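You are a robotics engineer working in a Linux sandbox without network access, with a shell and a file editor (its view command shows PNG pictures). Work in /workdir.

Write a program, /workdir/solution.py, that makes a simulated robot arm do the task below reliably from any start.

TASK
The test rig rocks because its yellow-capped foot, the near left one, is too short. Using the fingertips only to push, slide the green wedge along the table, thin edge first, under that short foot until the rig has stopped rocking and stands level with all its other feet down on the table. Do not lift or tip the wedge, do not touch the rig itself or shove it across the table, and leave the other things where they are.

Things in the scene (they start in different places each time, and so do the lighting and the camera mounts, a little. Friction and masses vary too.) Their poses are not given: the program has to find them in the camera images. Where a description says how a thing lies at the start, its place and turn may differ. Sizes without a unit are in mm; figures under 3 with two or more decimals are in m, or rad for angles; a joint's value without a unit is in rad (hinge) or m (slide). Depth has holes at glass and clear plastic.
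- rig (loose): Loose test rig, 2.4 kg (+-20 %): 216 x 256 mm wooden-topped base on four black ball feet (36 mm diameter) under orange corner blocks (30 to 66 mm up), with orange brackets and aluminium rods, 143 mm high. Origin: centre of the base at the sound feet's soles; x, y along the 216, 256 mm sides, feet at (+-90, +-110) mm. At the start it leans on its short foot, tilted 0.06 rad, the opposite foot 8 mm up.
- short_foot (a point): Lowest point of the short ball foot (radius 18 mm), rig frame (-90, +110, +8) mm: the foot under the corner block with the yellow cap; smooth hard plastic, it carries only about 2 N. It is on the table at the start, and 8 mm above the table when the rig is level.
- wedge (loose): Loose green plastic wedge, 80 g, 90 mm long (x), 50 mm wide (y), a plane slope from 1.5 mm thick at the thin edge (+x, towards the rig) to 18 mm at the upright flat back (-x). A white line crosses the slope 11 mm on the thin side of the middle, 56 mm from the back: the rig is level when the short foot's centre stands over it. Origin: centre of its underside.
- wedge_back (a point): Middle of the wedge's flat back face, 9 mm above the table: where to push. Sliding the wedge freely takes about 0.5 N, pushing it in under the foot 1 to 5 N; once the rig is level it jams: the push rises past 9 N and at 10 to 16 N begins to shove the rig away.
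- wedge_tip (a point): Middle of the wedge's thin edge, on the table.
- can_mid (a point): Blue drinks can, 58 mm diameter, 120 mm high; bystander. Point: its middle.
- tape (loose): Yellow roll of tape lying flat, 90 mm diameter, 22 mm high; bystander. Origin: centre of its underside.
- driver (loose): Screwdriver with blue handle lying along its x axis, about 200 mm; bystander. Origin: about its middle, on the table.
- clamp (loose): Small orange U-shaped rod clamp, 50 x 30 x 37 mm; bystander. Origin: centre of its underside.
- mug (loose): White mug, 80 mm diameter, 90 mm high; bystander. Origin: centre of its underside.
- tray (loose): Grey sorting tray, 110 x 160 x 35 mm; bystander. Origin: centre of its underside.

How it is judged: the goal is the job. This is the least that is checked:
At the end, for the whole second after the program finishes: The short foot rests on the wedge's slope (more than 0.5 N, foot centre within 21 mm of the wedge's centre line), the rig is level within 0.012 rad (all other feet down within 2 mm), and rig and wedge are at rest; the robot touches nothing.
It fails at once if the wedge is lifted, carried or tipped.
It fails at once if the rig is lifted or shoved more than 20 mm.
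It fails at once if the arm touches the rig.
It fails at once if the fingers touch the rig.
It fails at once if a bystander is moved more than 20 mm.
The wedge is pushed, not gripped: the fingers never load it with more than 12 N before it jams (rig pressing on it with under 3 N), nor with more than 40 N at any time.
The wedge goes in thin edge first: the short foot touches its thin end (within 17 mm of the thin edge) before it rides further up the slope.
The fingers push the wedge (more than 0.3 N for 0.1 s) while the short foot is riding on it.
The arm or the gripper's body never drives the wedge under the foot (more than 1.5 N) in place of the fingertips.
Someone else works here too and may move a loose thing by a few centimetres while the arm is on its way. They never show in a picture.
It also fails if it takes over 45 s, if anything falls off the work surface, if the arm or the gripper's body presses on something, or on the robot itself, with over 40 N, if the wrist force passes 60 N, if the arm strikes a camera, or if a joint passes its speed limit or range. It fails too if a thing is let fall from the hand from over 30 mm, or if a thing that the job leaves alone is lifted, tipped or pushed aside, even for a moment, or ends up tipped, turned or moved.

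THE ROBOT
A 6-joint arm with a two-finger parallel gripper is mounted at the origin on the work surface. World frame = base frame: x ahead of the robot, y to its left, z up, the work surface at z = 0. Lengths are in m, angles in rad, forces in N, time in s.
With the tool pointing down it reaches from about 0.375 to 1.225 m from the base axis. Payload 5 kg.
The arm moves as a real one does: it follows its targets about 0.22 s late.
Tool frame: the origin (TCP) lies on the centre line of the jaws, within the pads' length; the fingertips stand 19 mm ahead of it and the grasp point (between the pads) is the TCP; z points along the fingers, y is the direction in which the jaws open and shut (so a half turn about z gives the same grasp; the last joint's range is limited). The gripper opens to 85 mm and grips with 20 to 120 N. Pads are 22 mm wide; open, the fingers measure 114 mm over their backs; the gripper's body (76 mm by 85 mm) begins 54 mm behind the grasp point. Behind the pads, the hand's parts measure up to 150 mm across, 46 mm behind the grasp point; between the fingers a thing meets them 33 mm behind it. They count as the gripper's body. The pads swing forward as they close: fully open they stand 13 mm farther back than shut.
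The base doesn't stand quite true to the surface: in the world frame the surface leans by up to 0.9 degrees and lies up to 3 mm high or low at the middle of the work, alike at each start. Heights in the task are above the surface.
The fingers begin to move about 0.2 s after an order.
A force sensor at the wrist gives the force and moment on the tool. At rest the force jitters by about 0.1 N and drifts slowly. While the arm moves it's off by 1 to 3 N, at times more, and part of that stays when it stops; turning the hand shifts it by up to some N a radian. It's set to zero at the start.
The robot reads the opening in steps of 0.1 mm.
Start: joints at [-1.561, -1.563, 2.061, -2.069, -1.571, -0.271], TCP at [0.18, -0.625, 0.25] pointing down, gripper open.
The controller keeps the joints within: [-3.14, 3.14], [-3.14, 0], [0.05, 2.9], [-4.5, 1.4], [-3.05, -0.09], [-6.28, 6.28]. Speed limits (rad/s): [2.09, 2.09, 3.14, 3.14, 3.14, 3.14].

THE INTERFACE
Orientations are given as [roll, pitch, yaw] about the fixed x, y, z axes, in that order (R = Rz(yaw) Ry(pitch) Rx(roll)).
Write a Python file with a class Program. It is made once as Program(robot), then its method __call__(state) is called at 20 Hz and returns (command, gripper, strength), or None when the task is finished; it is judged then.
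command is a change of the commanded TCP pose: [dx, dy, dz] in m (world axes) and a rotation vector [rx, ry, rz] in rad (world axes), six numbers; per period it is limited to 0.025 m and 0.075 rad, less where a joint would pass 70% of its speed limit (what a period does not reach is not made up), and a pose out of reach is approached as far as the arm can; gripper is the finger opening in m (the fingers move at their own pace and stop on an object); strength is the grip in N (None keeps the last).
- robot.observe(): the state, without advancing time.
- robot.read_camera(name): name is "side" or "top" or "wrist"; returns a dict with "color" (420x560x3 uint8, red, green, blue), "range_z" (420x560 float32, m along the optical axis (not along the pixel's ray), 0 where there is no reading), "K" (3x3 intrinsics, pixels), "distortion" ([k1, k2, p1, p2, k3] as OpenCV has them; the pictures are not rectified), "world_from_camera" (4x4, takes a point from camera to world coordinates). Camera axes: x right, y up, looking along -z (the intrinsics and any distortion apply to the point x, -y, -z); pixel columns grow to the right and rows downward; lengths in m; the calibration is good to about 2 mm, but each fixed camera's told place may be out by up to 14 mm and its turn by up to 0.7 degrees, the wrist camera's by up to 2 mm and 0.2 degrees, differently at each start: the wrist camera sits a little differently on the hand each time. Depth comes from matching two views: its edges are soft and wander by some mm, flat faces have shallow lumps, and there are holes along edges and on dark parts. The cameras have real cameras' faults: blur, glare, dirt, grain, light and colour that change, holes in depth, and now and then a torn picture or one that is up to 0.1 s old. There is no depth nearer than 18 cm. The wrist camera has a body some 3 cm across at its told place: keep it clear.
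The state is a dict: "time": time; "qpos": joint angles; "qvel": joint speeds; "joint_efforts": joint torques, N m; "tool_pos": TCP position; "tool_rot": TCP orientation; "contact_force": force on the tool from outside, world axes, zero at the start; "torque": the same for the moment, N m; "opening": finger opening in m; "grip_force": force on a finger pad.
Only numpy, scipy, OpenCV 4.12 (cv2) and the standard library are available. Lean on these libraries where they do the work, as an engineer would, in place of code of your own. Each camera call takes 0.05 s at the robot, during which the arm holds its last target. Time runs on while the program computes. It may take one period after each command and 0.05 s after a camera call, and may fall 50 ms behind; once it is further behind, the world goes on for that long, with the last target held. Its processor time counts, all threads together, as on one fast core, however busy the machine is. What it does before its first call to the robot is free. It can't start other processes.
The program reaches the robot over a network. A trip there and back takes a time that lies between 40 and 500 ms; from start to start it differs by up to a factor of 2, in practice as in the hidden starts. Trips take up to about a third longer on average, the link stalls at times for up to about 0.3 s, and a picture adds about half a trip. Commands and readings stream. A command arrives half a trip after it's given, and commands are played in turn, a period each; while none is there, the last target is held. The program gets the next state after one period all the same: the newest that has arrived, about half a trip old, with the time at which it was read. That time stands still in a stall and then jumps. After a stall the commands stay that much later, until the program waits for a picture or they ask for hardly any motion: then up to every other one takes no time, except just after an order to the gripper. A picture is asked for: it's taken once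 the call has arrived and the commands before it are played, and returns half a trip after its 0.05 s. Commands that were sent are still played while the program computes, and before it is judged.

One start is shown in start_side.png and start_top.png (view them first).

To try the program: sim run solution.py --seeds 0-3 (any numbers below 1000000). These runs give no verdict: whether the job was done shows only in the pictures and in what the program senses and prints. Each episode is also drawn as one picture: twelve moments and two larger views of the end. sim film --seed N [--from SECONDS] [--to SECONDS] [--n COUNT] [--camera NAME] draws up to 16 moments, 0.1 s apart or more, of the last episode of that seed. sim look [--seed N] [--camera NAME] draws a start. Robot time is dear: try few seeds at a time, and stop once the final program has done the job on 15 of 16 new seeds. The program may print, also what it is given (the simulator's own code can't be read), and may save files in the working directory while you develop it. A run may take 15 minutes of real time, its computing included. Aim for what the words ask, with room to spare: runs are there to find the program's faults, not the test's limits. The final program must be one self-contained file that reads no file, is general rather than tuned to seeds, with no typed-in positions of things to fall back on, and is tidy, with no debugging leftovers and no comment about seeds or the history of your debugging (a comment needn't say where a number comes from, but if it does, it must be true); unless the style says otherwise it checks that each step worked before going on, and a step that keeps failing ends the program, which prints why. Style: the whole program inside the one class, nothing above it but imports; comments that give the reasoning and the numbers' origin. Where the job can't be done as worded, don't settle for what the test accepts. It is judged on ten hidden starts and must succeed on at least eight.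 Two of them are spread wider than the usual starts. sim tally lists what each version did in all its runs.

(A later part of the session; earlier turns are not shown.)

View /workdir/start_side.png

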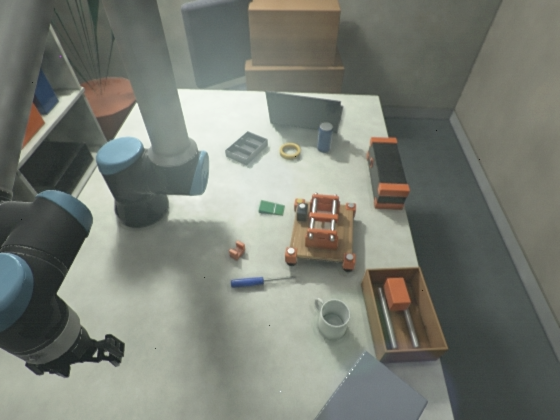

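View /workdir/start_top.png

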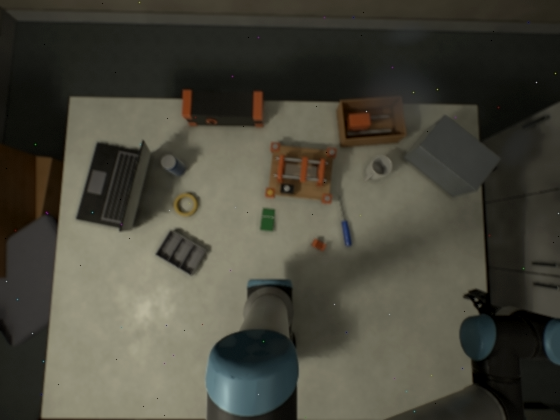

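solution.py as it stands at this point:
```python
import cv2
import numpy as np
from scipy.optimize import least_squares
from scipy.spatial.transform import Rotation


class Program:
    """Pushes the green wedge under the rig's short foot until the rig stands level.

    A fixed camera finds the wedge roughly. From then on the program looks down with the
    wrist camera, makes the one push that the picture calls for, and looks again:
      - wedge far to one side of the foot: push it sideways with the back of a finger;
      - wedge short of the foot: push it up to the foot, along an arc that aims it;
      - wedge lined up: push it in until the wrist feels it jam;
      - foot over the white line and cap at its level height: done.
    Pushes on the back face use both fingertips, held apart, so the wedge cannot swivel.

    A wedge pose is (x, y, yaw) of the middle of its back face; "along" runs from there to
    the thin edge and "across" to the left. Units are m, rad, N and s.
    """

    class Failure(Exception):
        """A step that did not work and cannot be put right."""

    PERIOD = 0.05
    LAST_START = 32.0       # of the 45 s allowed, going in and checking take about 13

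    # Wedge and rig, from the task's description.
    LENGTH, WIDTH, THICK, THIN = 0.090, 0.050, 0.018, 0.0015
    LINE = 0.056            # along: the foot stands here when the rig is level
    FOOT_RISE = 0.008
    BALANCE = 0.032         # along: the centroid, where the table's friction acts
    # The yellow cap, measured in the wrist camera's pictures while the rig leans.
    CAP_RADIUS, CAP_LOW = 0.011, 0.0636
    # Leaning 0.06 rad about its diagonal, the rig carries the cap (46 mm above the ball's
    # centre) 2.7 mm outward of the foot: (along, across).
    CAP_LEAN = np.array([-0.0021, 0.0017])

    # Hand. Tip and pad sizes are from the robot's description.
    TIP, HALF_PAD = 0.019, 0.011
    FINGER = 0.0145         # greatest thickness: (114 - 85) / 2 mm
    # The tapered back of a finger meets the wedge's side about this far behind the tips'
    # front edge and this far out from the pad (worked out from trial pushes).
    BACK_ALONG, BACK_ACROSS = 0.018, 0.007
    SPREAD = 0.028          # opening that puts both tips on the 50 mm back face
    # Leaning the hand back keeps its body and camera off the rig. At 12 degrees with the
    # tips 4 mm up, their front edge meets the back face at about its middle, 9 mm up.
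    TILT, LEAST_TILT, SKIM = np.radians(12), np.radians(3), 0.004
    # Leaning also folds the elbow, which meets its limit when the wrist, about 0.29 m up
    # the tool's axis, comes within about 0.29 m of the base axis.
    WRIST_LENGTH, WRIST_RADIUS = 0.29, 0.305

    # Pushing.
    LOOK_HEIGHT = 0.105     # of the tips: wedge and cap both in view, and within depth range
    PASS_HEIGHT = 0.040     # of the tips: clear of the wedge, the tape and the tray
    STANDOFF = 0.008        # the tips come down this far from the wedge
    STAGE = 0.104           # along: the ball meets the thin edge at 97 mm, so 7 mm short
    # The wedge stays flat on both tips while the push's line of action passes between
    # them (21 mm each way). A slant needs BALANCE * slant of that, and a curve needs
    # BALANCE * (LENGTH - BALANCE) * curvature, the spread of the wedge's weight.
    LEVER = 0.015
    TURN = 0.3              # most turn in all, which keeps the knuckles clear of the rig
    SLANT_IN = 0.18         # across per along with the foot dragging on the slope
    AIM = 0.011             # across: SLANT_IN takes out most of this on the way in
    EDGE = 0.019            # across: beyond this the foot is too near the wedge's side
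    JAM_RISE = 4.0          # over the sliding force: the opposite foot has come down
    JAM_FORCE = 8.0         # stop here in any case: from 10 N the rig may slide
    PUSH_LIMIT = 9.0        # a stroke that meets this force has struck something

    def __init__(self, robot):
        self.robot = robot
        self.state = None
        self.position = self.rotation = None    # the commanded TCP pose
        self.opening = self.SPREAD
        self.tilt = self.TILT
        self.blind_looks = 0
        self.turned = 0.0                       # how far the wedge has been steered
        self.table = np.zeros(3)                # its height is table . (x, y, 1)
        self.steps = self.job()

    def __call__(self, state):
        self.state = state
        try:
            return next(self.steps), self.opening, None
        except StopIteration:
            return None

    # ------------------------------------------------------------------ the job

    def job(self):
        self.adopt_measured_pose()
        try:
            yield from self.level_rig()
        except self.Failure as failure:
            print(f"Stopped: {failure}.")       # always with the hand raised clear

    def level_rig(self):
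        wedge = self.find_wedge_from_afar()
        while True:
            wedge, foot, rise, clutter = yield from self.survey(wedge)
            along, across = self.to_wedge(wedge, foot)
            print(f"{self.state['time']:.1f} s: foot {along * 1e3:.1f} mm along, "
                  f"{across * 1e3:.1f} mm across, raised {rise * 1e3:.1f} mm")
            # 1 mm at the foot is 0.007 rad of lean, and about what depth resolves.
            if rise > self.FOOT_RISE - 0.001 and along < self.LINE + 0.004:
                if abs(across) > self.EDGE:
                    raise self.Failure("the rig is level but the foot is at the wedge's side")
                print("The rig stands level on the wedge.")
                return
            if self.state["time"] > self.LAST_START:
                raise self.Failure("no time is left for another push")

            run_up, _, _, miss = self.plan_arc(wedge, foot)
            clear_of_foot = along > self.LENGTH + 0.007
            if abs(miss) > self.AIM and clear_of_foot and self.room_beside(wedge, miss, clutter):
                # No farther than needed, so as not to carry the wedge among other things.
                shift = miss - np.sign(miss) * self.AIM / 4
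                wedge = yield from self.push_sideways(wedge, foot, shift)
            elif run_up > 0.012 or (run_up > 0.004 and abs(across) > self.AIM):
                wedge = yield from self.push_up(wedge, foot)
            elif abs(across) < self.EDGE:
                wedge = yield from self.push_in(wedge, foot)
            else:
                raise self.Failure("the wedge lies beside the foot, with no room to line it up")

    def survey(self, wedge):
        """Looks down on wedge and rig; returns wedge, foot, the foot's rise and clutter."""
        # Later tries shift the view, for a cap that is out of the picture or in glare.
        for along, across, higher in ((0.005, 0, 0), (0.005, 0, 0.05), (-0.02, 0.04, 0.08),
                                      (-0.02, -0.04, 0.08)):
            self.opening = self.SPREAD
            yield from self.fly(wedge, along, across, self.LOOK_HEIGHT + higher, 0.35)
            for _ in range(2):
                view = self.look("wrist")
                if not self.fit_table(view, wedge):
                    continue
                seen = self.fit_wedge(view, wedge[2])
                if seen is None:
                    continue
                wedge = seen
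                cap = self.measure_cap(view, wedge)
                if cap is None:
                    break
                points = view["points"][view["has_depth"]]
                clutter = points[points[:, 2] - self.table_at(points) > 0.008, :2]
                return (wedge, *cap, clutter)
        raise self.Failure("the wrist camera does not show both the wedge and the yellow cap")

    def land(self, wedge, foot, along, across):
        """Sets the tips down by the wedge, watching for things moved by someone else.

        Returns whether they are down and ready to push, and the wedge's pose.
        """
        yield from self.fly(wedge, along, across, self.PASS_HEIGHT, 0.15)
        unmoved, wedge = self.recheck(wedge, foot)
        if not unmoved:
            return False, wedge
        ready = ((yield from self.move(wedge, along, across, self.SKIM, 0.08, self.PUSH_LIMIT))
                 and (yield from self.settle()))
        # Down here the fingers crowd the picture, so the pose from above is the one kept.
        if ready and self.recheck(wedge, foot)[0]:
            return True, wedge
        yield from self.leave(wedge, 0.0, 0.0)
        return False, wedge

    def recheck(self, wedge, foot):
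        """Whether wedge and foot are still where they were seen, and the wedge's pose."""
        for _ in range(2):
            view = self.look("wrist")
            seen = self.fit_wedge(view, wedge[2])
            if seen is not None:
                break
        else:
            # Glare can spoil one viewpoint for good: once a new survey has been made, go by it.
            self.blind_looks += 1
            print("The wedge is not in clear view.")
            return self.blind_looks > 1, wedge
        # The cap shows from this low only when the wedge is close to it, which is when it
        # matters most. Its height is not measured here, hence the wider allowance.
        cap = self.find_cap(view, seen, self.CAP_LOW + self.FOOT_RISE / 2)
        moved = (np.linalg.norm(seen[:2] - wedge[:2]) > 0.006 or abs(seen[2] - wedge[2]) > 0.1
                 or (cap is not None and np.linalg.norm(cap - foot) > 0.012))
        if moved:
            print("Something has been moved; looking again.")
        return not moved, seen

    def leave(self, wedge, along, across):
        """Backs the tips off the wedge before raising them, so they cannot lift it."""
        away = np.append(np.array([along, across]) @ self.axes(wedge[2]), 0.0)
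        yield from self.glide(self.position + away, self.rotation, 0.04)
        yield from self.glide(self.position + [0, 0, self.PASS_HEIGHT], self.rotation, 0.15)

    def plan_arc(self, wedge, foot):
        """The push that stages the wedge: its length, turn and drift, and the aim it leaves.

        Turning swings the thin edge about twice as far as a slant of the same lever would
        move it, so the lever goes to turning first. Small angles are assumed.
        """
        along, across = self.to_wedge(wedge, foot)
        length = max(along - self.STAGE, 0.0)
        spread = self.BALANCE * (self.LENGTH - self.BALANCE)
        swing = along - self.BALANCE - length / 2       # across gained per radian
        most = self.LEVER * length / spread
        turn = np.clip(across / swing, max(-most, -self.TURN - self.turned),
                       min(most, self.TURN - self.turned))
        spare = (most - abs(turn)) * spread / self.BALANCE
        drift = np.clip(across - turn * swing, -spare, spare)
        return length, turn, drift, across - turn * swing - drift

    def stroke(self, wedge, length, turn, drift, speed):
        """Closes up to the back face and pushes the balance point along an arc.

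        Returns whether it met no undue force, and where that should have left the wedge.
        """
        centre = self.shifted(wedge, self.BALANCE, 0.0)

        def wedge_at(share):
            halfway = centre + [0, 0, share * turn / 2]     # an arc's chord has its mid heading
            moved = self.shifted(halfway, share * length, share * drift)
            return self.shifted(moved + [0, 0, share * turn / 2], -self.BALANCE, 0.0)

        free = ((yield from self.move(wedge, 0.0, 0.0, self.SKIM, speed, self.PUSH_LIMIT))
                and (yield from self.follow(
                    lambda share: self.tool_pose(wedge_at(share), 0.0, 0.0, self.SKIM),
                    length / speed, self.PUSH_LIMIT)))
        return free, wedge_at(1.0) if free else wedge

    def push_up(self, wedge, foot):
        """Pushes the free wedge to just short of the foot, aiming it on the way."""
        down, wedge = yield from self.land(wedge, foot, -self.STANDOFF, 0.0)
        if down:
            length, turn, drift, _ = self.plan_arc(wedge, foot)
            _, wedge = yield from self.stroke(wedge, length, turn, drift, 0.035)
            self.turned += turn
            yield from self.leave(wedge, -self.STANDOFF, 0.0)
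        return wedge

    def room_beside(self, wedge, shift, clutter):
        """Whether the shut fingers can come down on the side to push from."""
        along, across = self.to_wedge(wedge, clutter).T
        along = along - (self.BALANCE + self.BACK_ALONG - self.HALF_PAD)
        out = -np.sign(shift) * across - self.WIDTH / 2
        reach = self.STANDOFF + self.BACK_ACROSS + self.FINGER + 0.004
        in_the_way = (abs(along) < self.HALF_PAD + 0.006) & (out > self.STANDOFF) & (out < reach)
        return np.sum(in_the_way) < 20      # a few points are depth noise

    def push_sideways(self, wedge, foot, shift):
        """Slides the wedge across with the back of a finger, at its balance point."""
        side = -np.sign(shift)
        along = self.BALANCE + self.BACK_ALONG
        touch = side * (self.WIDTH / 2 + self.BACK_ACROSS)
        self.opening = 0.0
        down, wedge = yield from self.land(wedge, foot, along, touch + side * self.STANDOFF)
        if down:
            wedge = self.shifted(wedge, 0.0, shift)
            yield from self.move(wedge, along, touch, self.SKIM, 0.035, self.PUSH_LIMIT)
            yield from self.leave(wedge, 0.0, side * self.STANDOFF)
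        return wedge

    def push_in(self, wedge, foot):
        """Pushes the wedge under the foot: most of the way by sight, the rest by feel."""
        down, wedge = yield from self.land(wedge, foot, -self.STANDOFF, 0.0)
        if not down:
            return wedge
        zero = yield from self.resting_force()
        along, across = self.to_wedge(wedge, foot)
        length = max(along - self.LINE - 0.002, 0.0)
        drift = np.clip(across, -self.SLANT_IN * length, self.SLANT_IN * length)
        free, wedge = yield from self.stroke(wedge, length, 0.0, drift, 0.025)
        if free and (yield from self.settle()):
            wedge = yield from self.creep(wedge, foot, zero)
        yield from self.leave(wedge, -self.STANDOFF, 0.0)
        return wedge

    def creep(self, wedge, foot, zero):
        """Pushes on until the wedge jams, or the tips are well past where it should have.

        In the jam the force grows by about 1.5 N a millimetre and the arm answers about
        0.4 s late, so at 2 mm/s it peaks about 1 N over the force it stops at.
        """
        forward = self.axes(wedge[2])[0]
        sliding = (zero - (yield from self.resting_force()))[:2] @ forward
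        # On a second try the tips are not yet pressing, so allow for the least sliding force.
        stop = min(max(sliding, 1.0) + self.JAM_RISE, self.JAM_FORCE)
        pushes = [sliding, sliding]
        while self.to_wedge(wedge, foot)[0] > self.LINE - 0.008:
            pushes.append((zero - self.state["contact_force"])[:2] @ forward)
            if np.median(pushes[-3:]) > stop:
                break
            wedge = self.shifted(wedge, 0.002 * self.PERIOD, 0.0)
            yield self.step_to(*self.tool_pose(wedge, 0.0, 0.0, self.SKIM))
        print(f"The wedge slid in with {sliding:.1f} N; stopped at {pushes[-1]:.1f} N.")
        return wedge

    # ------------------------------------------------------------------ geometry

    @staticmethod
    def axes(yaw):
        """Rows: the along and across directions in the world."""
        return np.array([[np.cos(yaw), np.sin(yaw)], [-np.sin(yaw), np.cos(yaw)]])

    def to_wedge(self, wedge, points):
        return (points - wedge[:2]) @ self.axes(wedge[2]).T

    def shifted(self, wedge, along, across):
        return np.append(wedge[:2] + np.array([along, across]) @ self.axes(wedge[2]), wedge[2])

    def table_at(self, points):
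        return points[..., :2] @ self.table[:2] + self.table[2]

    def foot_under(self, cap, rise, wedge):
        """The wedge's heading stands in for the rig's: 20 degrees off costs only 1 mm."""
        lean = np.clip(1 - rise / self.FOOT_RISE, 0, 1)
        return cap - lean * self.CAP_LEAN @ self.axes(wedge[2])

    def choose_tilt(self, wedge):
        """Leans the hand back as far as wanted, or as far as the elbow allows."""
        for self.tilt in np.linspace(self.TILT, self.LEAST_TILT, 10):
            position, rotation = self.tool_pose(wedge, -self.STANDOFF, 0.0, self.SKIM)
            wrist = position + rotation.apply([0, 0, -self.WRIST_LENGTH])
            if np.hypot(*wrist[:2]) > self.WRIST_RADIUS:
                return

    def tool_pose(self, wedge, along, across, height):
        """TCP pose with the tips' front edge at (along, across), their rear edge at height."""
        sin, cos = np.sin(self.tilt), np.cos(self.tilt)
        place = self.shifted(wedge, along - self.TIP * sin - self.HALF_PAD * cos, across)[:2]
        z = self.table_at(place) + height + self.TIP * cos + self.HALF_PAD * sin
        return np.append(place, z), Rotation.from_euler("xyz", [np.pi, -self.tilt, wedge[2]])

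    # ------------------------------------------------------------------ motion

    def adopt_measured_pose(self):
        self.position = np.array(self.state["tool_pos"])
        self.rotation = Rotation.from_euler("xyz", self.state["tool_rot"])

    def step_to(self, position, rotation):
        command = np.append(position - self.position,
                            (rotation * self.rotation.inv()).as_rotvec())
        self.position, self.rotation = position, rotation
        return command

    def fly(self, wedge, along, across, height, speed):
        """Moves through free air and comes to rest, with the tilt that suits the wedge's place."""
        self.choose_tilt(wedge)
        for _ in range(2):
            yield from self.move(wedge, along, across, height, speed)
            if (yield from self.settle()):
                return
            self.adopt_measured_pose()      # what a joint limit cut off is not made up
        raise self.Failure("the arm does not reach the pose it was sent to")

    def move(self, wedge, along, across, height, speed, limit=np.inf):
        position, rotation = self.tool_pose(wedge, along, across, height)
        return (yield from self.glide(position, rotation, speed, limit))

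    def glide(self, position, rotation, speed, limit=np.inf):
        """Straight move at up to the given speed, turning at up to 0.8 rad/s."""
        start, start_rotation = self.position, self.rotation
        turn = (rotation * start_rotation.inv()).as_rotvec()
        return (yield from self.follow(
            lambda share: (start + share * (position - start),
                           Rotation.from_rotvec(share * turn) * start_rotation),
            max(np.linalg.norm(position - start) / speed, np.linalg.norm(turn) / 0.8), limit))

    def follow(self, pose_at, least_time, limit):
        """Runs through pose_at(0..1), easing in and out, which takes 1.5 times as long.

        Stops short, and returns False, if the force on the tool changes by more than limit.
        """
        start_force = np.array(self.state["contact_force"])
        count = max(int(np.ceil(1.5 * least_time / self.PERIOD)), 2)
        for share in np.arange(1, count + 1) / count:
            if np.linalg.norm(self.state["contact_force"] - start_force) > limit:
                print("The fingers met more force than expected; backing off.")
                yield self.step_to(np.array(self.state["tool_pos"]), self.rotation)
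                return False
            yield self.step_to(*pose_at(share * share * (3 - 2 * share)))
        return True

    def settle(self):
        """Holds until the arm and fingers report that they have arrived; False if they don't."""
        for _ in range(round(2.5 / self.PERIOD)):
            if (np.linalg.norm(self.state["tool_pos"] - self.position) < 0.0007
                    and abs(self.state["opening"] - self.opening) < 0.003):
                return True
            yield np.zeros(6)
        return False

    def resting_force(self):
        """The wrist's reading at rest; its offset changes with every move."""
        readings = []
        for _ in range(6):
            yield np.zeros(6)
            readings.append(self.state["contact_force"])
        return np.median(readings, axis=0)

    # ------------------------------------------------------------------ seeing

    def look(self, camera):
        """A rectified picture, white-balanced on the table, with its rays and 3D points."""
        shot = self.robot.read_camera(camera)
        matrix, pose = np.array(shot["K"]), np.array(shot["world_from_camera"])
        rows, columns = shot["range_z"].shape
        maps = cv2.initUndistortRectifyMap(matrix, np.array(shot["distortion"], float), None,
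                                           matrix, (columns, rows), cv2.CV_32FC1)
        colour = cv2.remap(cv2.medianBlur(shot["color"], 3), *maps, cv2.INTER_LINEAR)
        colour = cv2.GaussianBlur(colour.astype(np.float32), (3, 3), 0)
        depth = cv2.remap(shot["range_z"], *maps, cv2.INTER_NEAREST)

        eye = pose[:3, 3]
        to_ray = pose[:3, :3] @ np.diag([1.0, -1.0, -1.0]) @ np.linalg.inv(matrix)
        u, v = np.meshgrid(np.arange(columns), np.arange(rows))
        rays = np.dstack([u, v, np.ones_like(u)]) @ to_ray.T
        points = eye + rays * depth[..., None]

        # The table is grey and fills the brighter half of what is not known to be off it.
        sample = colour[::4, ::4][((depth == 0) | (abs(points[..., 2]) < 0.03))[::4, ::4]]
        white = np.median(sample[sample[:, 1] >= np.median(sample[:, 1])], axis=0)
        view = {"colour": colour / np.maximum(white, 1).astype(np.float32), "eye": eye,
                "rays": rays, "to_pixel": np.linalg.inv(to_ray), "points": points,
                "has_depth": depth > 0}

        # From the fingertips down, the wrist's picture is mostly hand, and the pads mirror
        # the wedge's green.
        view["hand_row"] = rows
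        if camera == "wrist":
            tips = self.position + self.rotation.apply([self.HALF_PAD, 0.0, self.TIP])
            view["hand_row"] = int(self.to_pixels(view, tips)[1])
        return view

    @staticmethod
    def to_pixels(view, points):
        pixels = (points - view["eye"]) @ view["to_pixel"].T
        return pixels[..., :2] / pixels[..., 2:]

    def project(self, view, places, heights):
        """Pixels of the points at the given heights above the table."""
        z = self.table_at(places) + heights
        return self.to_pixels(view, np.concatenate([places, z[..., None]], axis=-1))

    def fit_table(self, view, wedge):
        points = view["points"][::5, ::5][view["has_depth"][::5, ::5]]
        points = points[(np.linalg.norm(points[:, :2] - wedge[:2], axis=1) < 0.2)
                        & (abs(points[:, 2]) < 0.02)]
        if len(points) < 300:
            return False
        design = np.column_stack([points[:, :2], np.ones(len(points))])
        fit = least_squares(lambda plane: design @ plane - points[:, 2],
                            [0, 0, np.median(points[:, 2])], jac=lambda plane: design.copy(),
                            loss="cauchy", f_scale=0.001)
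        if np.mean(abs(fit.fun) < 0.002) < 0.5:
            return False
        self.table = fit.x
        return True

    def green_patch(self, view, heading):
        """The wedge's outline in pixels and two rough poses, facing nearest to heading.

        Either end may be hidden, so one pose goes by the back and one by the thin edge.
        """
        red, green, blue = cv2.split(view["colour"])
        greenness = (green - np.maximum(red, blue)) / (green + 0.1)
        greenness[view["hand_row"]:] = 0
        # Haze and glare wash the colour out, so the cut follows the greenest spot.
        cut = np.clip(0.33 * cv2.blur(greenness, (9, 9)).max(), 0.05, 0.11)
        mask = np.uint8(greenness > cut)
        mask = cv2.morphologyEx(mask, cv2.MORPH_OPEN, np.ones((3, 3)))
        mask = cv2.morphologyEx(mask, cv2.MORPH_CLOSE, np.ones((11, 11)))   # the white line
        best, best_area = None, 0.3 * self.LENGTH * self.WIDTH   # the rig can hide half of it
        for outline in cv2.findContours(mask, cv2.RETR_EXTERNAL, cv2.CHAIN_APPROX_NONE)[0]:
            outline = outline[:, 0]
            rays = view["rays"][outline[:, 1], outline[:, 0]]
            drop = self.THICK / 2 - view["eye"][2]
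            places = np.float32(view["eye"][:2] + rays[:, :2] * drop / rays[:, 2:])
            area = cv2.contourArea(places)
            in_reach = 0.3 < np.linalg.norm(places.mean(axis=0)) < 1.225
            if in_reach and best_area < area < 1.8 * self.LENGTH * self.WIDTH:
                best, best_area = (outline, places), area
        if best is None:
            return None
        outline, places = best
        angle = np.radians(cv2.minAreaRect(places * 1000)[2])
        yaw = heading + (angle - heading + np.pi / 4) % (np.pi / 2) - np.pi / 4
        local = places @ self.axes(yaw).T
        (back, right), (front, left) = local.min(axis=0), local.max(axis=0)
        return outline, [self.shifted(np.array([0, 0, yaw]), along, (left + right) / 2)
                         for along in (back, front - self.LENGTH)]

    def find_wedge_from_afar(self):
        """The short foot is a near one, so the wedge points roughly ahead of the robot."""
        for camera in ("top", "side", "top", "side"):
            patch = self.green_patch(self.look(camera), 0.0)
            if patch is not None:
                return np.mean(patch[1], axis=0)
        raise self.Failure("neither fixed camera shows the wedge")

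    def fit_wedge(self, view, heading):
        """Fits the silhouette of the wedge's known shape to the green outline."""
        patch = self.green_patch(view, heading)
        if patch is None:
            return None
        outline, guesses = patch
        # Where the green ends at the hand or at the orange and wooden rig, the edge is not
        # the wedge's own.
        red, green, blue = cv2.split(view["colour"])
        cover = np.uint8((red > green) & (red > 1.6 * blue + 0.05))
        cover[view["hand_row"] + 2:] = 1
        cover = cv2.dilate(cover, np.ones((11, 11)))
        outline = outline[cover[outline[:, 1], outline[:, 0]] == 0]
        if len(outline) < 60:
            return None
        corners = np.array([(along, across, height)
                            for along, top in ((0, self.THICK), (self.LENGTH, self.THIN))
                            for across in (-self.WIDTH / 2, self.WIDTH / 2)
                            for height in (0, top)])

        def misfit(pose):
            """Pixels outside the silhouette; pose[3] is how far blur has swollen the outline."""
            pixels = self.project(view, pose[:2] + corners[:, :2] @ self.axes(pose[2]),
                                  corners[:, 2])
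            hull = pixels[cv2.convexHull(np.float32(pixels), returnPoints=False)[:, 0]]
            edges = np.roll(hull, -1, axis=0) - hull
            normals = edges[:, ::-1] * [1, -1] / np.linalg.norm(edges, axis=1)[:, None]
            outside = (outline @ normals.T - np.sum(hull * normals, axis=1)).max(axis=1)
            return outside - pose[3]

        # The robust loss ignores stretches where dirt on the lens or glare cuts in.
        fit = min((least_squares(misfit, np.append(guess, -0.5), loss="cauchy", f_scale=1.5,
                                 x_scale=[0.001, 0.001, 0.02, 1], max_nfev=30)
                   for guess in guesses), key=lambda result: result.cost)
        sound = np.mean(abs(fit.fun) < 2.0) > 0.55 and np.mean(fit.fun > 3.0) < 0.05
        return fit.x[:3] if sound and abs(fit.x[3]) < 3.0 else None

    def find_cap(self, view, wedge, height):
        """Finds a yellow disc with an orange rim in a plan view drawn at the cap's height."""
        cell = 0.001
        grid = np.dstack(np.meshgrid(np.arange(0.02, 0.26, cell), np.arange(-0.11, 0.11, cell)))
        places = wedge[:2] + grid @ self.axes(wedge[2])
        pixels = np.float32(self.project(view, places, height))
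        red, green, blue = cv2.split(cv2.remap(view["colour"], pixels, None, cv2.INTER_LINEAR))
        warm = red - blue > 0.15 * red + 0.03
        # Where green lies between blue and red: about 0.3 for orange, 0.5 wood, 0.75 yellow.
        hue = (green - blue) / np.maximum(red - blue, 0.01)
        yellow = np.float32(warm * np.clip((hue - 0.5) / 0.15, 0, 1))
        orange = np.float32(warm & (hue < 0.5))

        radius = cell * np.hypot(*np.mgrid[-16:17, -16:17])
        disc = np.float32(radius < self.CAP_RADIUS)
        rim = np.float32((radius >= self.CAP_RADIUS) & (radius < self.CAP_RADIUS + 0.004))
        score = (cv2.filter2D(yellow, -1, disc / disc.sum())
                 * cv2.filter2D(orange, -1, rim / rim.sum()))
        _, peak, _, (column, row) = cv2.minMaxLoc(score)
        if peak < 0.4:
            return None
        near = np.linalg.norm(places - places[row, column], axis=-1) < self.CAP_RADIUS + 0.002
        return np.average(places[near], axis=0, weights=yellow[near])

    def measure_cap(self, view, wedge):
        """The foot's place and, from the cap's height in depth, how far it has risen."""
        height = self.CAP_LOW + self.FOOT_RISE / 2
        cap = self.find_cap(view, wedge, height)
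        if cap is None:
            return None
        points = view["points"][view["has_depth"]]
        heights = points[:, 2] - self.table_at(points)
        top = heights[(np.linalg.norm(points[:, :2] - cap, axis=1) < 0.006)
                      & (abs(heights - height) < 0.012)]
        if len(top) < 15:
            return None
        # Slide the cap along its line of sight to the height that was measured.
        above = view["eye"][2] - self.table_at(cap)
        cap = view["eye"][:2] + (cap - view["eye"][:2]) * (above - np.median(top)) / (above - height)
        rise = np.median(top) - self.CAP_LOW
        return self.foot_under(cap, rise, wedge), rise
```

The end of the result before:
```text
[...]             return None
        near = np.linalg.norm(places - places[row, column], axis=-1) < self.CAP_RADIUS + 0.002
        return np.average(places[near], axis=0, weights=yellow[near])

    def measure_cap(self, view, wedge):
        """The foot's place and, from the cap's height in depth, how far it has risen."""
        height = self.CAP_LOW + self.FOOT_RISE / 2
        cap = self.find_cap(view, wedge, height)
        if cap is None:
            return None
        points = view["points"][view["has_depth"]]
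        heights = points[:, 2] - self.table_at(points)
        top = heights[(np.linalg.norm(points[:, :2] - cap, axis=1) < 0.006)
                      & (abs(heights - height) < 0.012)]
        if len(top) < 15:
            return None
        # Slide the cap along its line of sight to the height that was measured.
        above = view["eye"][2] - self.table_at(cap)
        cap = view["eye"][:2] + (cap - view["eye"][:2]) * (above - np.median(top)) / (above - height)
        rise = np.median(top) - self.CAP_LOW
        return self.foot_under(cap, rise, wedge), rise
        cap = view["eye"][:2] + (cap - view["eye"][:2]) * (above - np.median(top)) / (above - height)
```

```bash
cd /workdir; cat > a7.py <<'E'
import cv2,numpy as np,pickle,sys,glob,time
from scipy.spatial.transform import Rotation
src=open('solution.py').read().replace("        if peak < 0.4:","        self.peak=peak\n        if peak < 0.01:")
ns={};exec(src,ns);Program=ns['Program']
class Rb:
    def read_camera(s,n): return s.c
for fn in sorted(glob.glob(sys.argv[1])):
    P,tr,tab=pickle.load(open(fn,'rb'));r=Rb();p=Program(r);p.table=tab;out=[];foot=None
    for n,c,t in P:
        r.c=c
        if n!='wrist': w=p.find_wedge_from_afar();continue
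        k=np.searchsorted(tr[:,0],t)-1;p.position=tr[k,4:7];p.opening=tr[k,10];p.rotation=Rotation.from_euler('xyz',[np.pi,-p.TILT,tr[k,12]])
        v=p.look(n);w=p.fit_wedge(v,w[2])
        if p.position[2]>0.1: foot=p.measure_cap(v,w)[0];out.append('S%.2f'%p.peak)
        else:
            cap=p.find_cap(v,w,0.0676);out.append('%.2f(%s)'%(p.peak,'-' if cap is None else '%.0f'%(1e3*np.linalg.norm(cap-foot))))
    print(fn[2:6],' '.join(out))
E
OMP_NUM_THREADS=1 python3 a7.py 'd/r*'
```

```text
r000 S0.90 0.00(-) S0.90 0.89(5) 0.82(1) 0.82(2) 0.83(1)
r001 S0.92 0.00(-) S0.93 0.73(6) S0.89
r002 S0.87 0.00(-) S0.93 0.86(5) S0.85
r003 S0.83 0.02(34) S0.88 0.80(6) S0.80
r004 S0.85 0.00(-) S0.89 0.83(6) S0.83
r005 S0.64 0.00(-) S0.88 0.77(5) S0.81
r006 S0.85 0.86(3) S0.85 0.01(-) S0.90 0.84(5) S0.80
r007 S0.85 0.01(-) S0.90 0.70(5) S0.77
r008 S0.71 0.00(-) S0.89 0.86(5) S0.85
r009 S0.90 0.39(10) S0.92 0.80(6) S0.83
r010 S0.89 0.04(34) S0.92 0.76(5) S0.84
r011 S0.91 0.93(2) 0.92(3) S0.87 0.77(7) 0.76(7) S0.90 0.77(7) 0.78(7) 0.72(9) S0.89 0.40(10) 0.00(-) S0.91 0.77(6) 0.02(39) S0.84
r012 S0.86 0.85(5) 0.80(6) 0.81(6) S0.85 0.41(10) 0.00(-) S0.88 0.78(5) 0.02(18) S0.82
r013 S0.88 0.35(10) S0.89 0.04(32) 0.00(-) S0.89 0.81(6) 0.07(34) S0.86
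```

```bash
cd /workdir; python3 - <<'E'
s=open('solution.py').read()
def rep(a,b):
    global s
    assert s.count(a)==1,a
    s=s.replace(a,b)
def between(a,b,new):
    global s
    i=s.index(a);j=s.index(b,i);s=s[:i]+new+s[j:]
between("        else:\n            # Glare can","    def leave(",'''        else:
            return self.overrule("The wedge is not in clear view"), wedge
        if np.linalg.norm(seen[:2] - wedge[:2]) > 0.006 or abs(seen[2] - wedge[2]) > 0.1:
            print("The wedge has been moved; looking again.")
            return False, seen
        # The cap shows from this low only when the wedge is close to it, which is when it
        # matters most. The picture's edge may cut it, hence the wider allowance.
        cap = self.find_cap(view, seen, self.CAP_LOW + self.FOOT_RISE / 2)
        if cap is not None and np.linalg.norm(cap - foot) > 0.013:
            return self.overrule("The rig seems to have been moved"), seen
        return True, seen

    def overrule(self, doubt):
        """Glare can spoil a low viewpoint for good, so each doubt earns only one new survey."""
        if doubt in self.doubts:
            return True
        self.doubts.add(doubt)
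        print(f"{doubt}; looking again.")
        return False

''')
rep("self.blind_looks = 0","self.doubts = set()")
rep("if peak < 0.4:","if peak < 0.45:     # a whole cap scores about 0.85, other things under 0.1")
rep('''        above = view["eye"][2] - self.table_at(cap)
        cap = view["eye"][:2] + (cap - view["eye"][:2]) * (above - np.median(top)) / (above - height)
        rise = np.median(top) - self.CAP_LOW
''','''        eye, measured = view["eye"], np.median(top)
        above = eye[2] - self.table_at(cap)
        cap = eye[:2] + (cap - eye[:2]) * (above - measured) / (above - height)
        rise = measured - self.CAP_LOW
''')
rep('''        for self.tilt in np.linspace(self.TILT, self.LEAST_TILT, 10):
''','''        for tilt in np.linspace(self.TILT, self.LEAST_TILT, 10):
            self.tilt = tilt
''')
rep('''    def fit_table(self, view, wedge):
''','''    def fit_table(self, view, wedge):
        """Fits the table's plane around the wedge: the base does not stand true to it."""
''')
open('solution.py','w').write(s)
E
sim run solution.py --seeds 100-107
```

```text
seed 100: ran (23.17 s)
  peaks (forces smoothed over 0.04 s; joint_speed as a share of its limit): {'wrist_N': 7.04, 'joint_speed': 0.48}
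  printed:
    4.3 s: foot 118.0 mm along, -12.2 mm across, raised 0.2 mm
    9.8 s: foot 107.2 mm along, -3.5 mm across, raised 0.3 mm
    The wedge slid in with 1.7 N; stopped at 5.7 N.
    21.6 s: foot 55.5 mm along, -0.7 mm across, raised 8.2 mm
    The rig stands level on the wedge.
seed 101: ran (24.27 s)
  peaks (forces smoothed over 0.04 s; joint_speed as a share of its limit): {'wrist_N': 7.23, 'joint_speed': 0.39}
  printed:
    3.8 s: foot 145.9 mm along, -9.2 mm across, raised 0.2 mm
    10.6 s: foot 106.5 mm along, 0.2 mm across, raised 0.4 mm
    The wedge slid in with 1.9 N; stopped at 6.3 N.
    22.7 s: foot 55.1 mm along, 0.1 mm across, raised 8.4 mm
    The rig stands level on the wedge.
seed 102: ran (24.13 s)
  peaks (forces smoothed over 0.04 s; joint_speed as a share of its limit): {'wrist_N': 8.75, 'joint_speed': 0.43}
  printed:
    4.4 s: foot 130.2 mm along, 0.8 mm across, raised 0.1 mm
    10.8 s: foot 104.5 mm along, -0.0 mm across, raised 0.1 mm
    The wedge slid in with 3.0 N; stopped at 7.4 N.
    22.5 s: foot 54.5 mm along, -0.9 mm across, raised 8.4 mm
    The rig stands level on the wedge.
seed 103: ran (22.8 s)
  peaks (forces smoothed over 0.04 s; joint_speed as a share of its limit): {'wrist_N': 8.74, 'joint_speed': 0.23}
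  printed:
    3.6 s: foot 124.1 mm along, 13.0 mm across, raised 0.3 mm
    9.8 s: foot 108.3 mm along, 0.6 mm across, raised 0.4 mm
    The wedge slid in with 2.9 N; stopped at 7.7 N.
    21.2 s: foot 56.8 mm along, 0.5 mm across, raised 8.1 mm
    The rig stands level on the wedge.
seed 104: ran (25.58 s)
  peaks (forces smoothed over 0.04 s; joint_speed as a share of its limit): {'wrist_N': 7.2, 'joint_speed': 0.48}
  printed:
    4.4 s: foot 142.1 mm along, -3.4 mm across, raised 0.1 mm
    11.3 s: foot 107.2 mm along, 0.2 mm across, raised 0.1 mm
    The wedge slid in with 1.6 N; stopped at 5.8 N.
    23.9 s: foot 55.4 mm along, -0.1 mm across, raised 8.3 mm
    The rig stands level on the wedge.
seed 105: ran (24.92 s)
  peaks (forces smoothed over 0.04 s; joint_speed as a share of its limit): {'wrist_N': 7.32, 'joint_speed': 0.4}
  printed:
    4.2 s: foot 141.4 mm along, 10.1 mm across, raised -0.1 mm
    11.4 s: foot 105.6 mm along, -0.1 mm across, raised 0.1 mm
    The wedge slid in with 1.8 N; stopped at 6.0 N.
    23.3 s: foot 55.2 mm along, -1.3 mm across, raised 8.2 mm
    The rig stands level on the wedge.
seed 106: ran (23.17 s)
  peaks (forces smoothed over 0.04 s; joint_speed as a share of its limit): {'wrist_N': 8.43, 'joint_speed': 0.42}
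  printed:
    4.2 s: foot 144.7 mm along, 8.5 mm across, raised 0.2 mm
    10.7 s: foot 105.7 mm along, 0.1 mm across, raised 0.2 mm
    The wedge slid in with 2.7 N; stopped at 6.7 N.
    21.6 s: foot 56.9 mm along, -0.6 mm across, raised 8.2 mm
    The rig stands level on the wedge.
seed 107: ran (22.77 s, 0.07 s of it while the program computed)
  peaks (forces smoothed over 0.04 s; joint_speed as a share of its limit): {'wrist_N': 6.62, 'joint_speed': 0.28}
  printed:
    3.8 s: foot 139.5 mm along, 0.6 mm across, raised 0.2 mm
    10.2 s: foot 105.3 mm along, 0.2 mm across, raised 0.2 mm
    The wedge slid in with 1.6 N; stopped at 5.8 N.
    21.2 s: foot 55.0 mm along, -0.9 mm across, raised 8.6 mm
    The rig stands level on the wedge.
seed 100 drawn, picture: /workdir/pics/film_26_100.png
seed 101 drawn, picture: /workdir/pics/film_26_101.png
seed 102 drawn, picture: /workdir/pics/film_26_102.png
seed 103 drawn, picture: /workdir/pics/film_26_103.png
seed 104 drawn, picture: /workdir/pics/film_26_104.png
seed 105 drawn, picture: /workdir/pics/film_26_105.png
seed 106 drawn, picture: /workdir/pics/film_26_106.png
seed 107 drawn, picture: /workdir/pics/film_26_107.png
8 run
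```

View /workdir/pics/film_26_103.png

```bash
cd /workdir; sim film --seed 103 --from 13 --to 20.5 --n 12 --camera wrist; sim run solution.py --seeds 108-115
```

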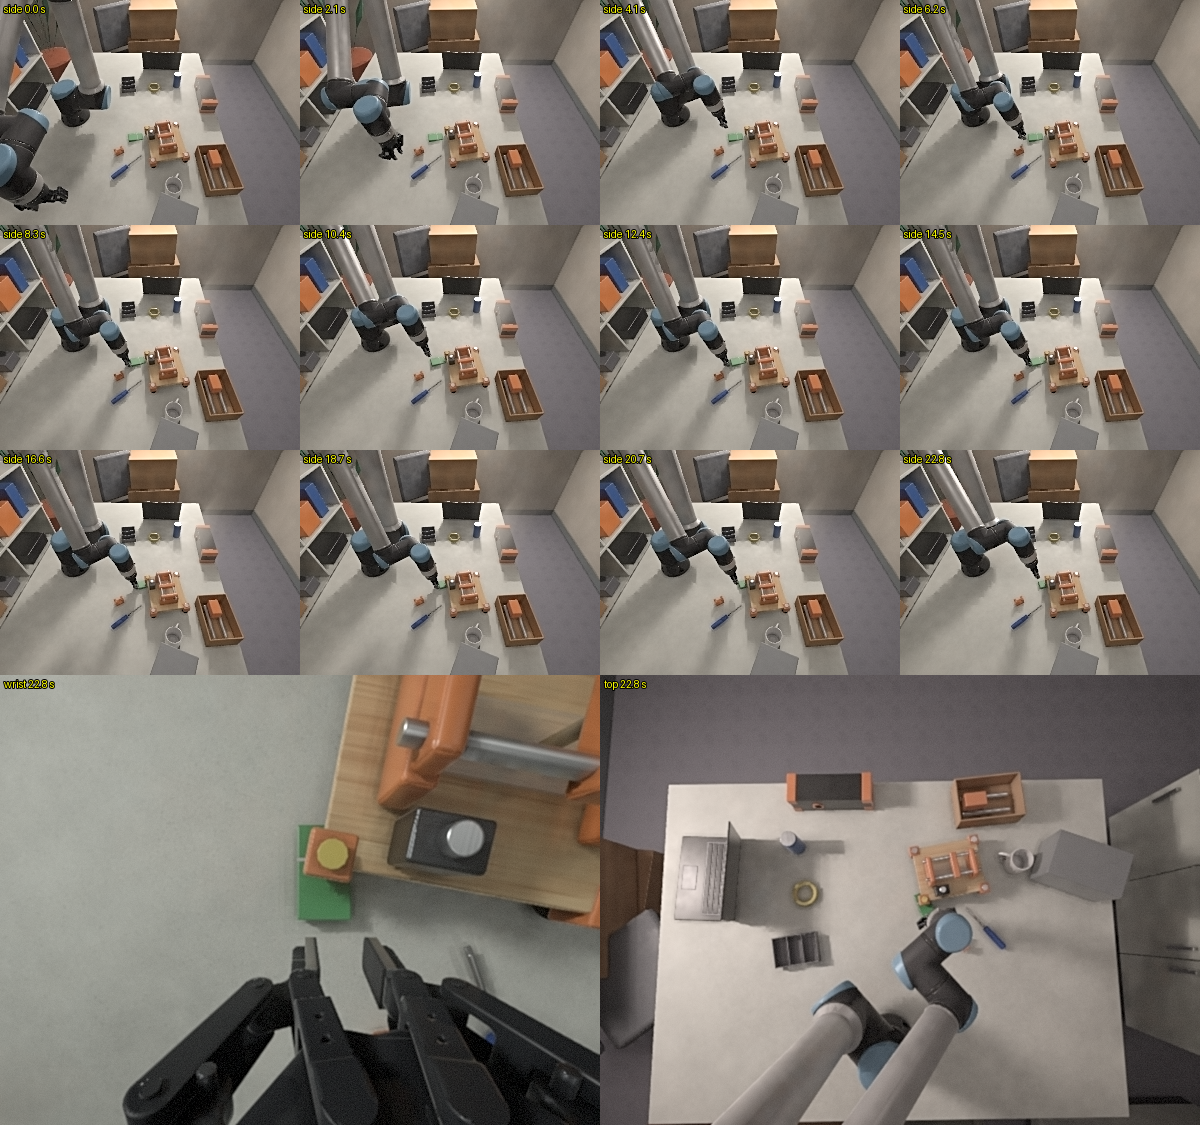

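```text
picture: /workdir/pics/part_1_103.png
seed 108: ran (24.36 s)
  peaks (forces smoothed over 0.04 s; joint_speed as a share of its limit): {'wrist_N': 7.66, 'joint_speed': 0.34}
  printed:
    3.7 s: foot 149.2 mm along, 2.8 mm across, raised 0.2 mm
    10.8 s: foot 106.8 mm along, 1.0 mm across, raised 0.3 mm
    The wedge slid in with 1.8 N; stopped at 6.1 N.
    22.8 s: foot 55.1 mm along, -0.6 mm across, raised 8.2 mm
    The rig stands level on the wedge.
seed 109: ran (24.06 s, 0.07 s of it while the program computed)
  peaks (forces smoothed over 0.04 s; joint_speed as a share of its limit): {'wrist_N': 6.83, 'joint_speed': 0.46}
  printed:
    4.2 s: foot 134.0 mm along, 12.2 mm across, raised 0.5 mm
    11.0 s: foot 106.3 mm along, 1.1 mm across, raised 0.5 mm
    The wedge slid in with 1.8 N; stopped at 6.0 N.
    22.5 s: foot 54.8 mm along, -0.8 mm across, raised 8.6 mm
    The rig stands level on the wedge.
seed 110: ran (23.97 s)
  peaks (forces smoothed over 0.04 s; joint_speed as a share of its limit): {'wrist_N': 7.62, 'joint_speed': 0.42}
  printed:
    4.0 s: foot 144.4 mm along, -19.6 mm across, raised -0.3 mm
    10.5 s: foot 110.3 mm along, 0.4 mm across, raised 0.3 mm
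    The wedge slid in with 2.1 N; stopped at 6.3 N.
    22.4 s: foot 56.1 mm along, -0.1 mm across, raised 8.2 mm
    The rig stands level on the wedge.
seed 111: ran (22.92 s)
  peaks (forces smoothed over 0.04 s; joint_speed as a share of its limit): {'wrist_N': 8.22, 'joint_speed': 0.27}
  printed:
    3.6 s: foot 128.5 mm along, 1.9 mm across, raised 0.4 mm
    10.1 s: foot 105.8 mm along, 0.1 mm across, raised 0.4 mm
    The wedge slid in with 2.6 N; stopped at 6.9 N.
    21.3 s: foot 56.0 mm along, -1.5 mm across, raised 8.4 mm
    The rig stands level on the wedge.
seed 112: ran (24.39 s)
  peaks (forces smoothed over 0.04 s; joint_speed as a share of its limit): {'wrist_N': 9.08, 'joint_speed': 0.47}
  printed:
    4.6 s: foot 153.2 mm along, 10.4 mm across, raised -0.0 mm
    11.8 s: foot 106.0 mm along, -0.0 mm across, raised 0.1 mm
    The wedge slid in with 3.0 N; stopped at 7.2 N.
    22.8 s: foot 57.0 mm along, -0.5 mm across, raised 8.1 mm
    The rig stands level on the wedge.
seed 113: ran (24.22 s)
  peaks (forces smoothed over 0.04 s; joint_speed as a share of its limit): {'wrist_N': 8.84, 'joint_speed': 0.36}
  printed:
    3.9 s: foot 140.3 mm along, -5.4 mm across, raised 0.3 mm
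    10.7 s: foot 103.6 mm along, -0.4 mm across, raised 0.3 mm
    The wedge slid in with 3.2 N; stopped at 7.3 N.
    22.5 s: foot 55.1 mm along, 0.4 mm across, raised 8.4 mm
    The rig stands level on the wedge.
seed 114: ran (23.81 s, 0.05 s of it while the program computed)
  peaks (forces smoothed over 0.04 s; joint_speed as a share of its limit): {'wrist_N': 7.64, 'joint_speed': 0.36}
  printed:
    3.8 s: foot 133.0 mm along, -3.6 mm across, raised 0.4 mm
    10.4 s: foot 106.5 mm along, -0.3 mm across, raised 0.2 mm
    The wedge slid in with 1.9 N; stopped at 6.1 N.
    22.2 s: foot 56.0 mm along, -0.6 mm across, raised 8.2 mm
    The rig stands level on the wedge.
seed 115: ran (24.79 s)
  peaks (forces smoothed over 0.04 s; joint_speed as a share of its limit): {'wrist_N': 9.75, 'joint_speed': 0.42}
  printed:
    4.2 s: foot 155.0 mm along, 18.3 mm across, raised -0.0 mm
    11.7 s: foot 107.5 mm along, 0.7 mm across, raised 0.2 mm
    The wedge slid in with 3.6 N; stopped at 7.8 N.
    23.1 s: foot 55.0 mm along, -0.9 mm across, raised 8.2 mm
    The rig stands level on the wedge.
seed 108 drawn, picture: /workdir/pics/film_34_108.png
seed 109 drawn, picture: /workdir/pics/film_34_109.png
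seed 110 drawn, picture: /workdir/pics/film_34_110.png
seed 111 drawn, picture: /workdir/pics/film_34_111.png
seed 112 drawn, picture: /workdir/pics/film_34_112.png
seed 113 drawn, picture: /workdir/pics/film_34_113.png
seed 114 drawn, picture: /workdir/pics/film_34_114.png
seed 115 drawn, picture: /workdir/pics/film_34_115.png
8 run
```

```bash
cd /workdir; python3 -c "
import cv2,numpy as np,glob
T=[]
for s in range(100,116):
    im=cv2.imread(glob.glob(f'pics/film_*_{s}.png')[0])
    a=im[0:225,0:300];b=im[450:675,900:1200]
    ga,gb=[cv2.cvtColor(x,cv2.COLOR_BGR2GRAY) for x in (a,b)]
    ov=cv2.resize(np.dstack([gb,gb,ga])[55:205,100:250],(300,300),interpolation=cv2.INTER_CUBIC)
    T.append(np.hstack([cv2.resize(im[790:940,280:380],(200,300)),ov]))
cv2.imwrite('m.png',np.vstack([np.hstack(T[k:k+4]) for k in range(0,16,4)]))"; sim tally
```

View /workdir/m.png

View /workdir/pics/part_1_103.png

```text
version 1, probe.py: 1 runs, on seeds 1; peak wrist force 0 N, highest fall 0 mm, largest shift of a thing to be left alone 0 mm
version 2, probe.py: 3 runs, on seeds 2-3,6; peak wrist force 1 N, highest fall 0 mm, largest shift of a thing to be left alone 0 mm
version 3, dev.py: 1 runs, on seeds 3; peak wrist force 3 N, highest fall 0 mm, largest shift of a thing to be left alone 7 mm
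version 4, dev.py: 2 runs, on seeds 1-2; peak wrist force 7 N, highest fall 0 mm, largest shift of a thing to be left alone 8 mm
version 5, dev.py: 4 runs, on seeds 10-13; peak wrist force 8 N, highest fall 0 mm, largest shift of a thing to be left alone 8 mm
version 6, dev.py: 4 runs, on seeds 12,16-18; peak wrist force 8 N, highest fall 0 mm, largest shift of a thing to be left alone 8 mm
version 7, dev.py: 1 runs, on seeds 18; peak wrist force 7 N, highest fall 0 mm, largest shift of a thing to be left alone 8 mm
version 8, dev.py: 1 runs, on seeds 6; peak wrist force 8 N, highest fall 0 mm, largest shift of a thing to be left alone 8 mm
version 9, dev.py: 1 runs, on seeds 14; peak wrist force 8 N, highest fall 0 mm, largest shift of a thing to be left alone 8 mm
version 10, solution.py as it stands: 16 runs, on seeds 100-115; peak wrist force 10 N, highest fall 0 mm, largest shift of a thing to be left alone 8 mm
```

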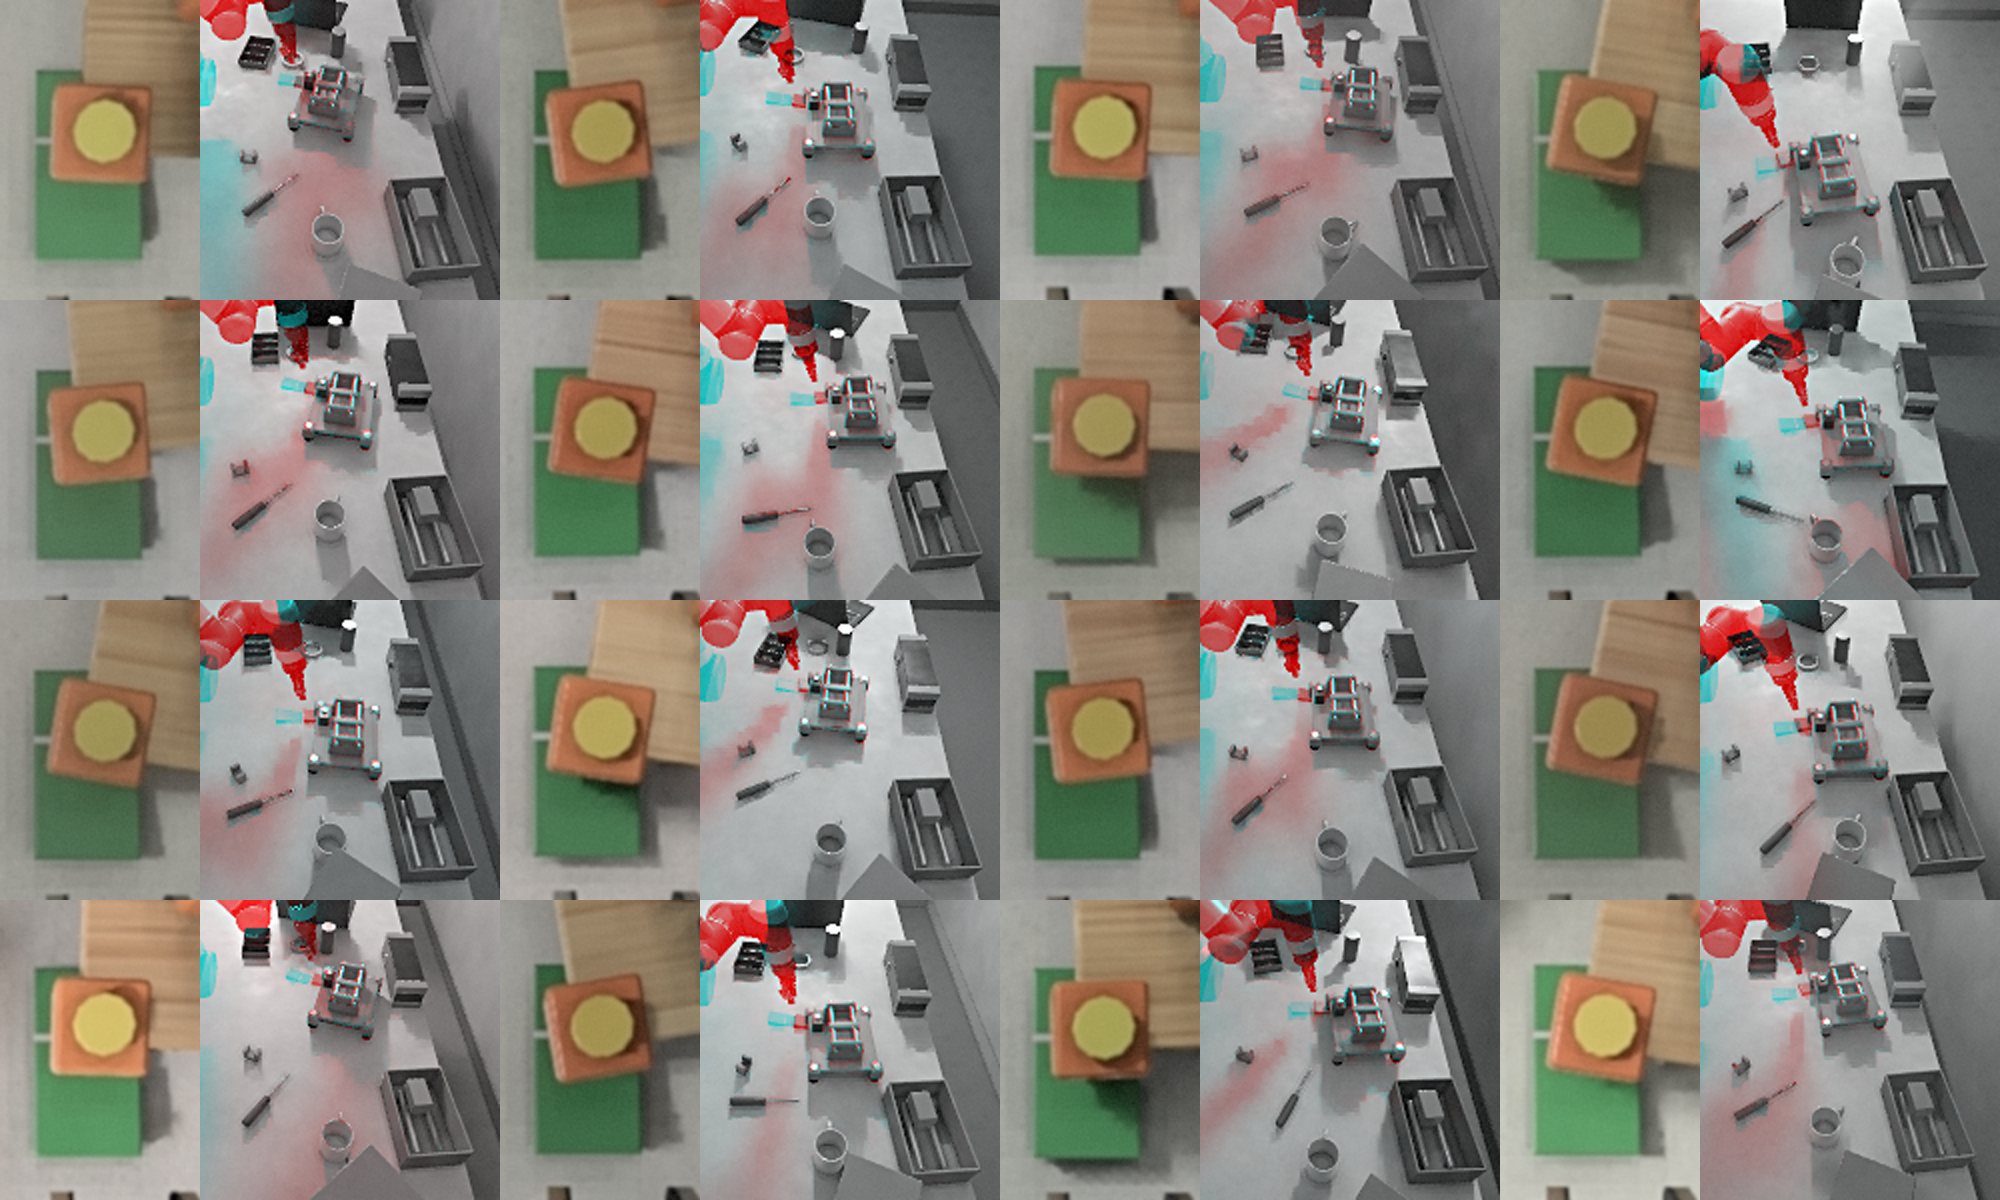

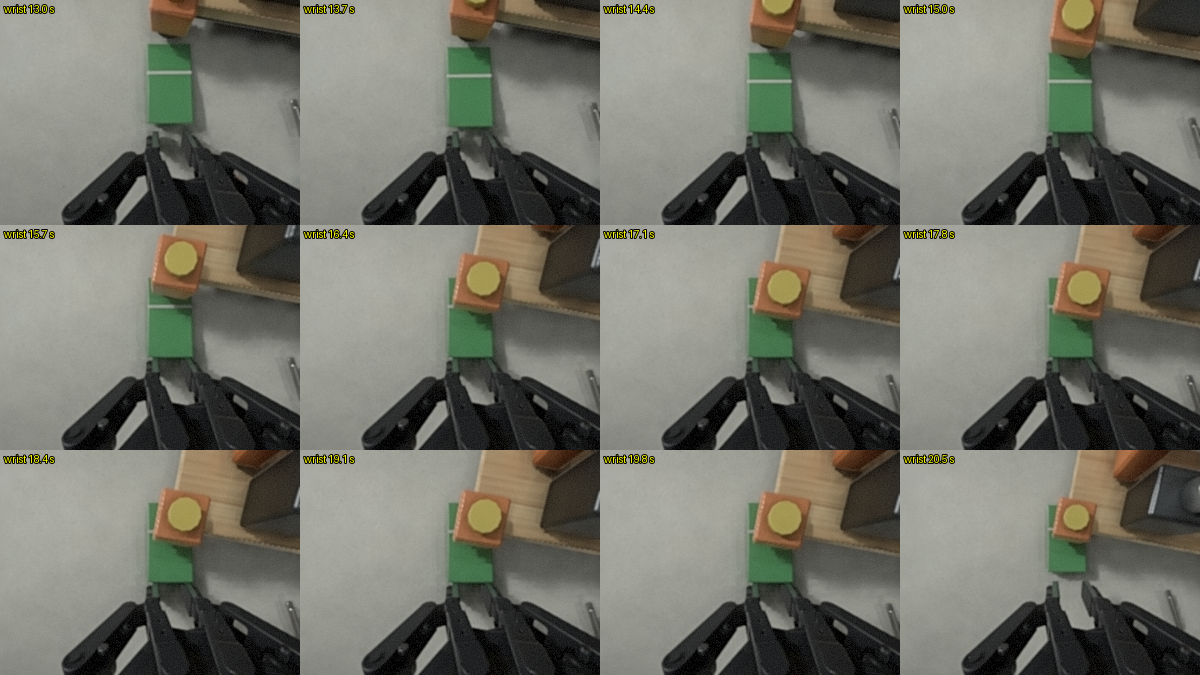

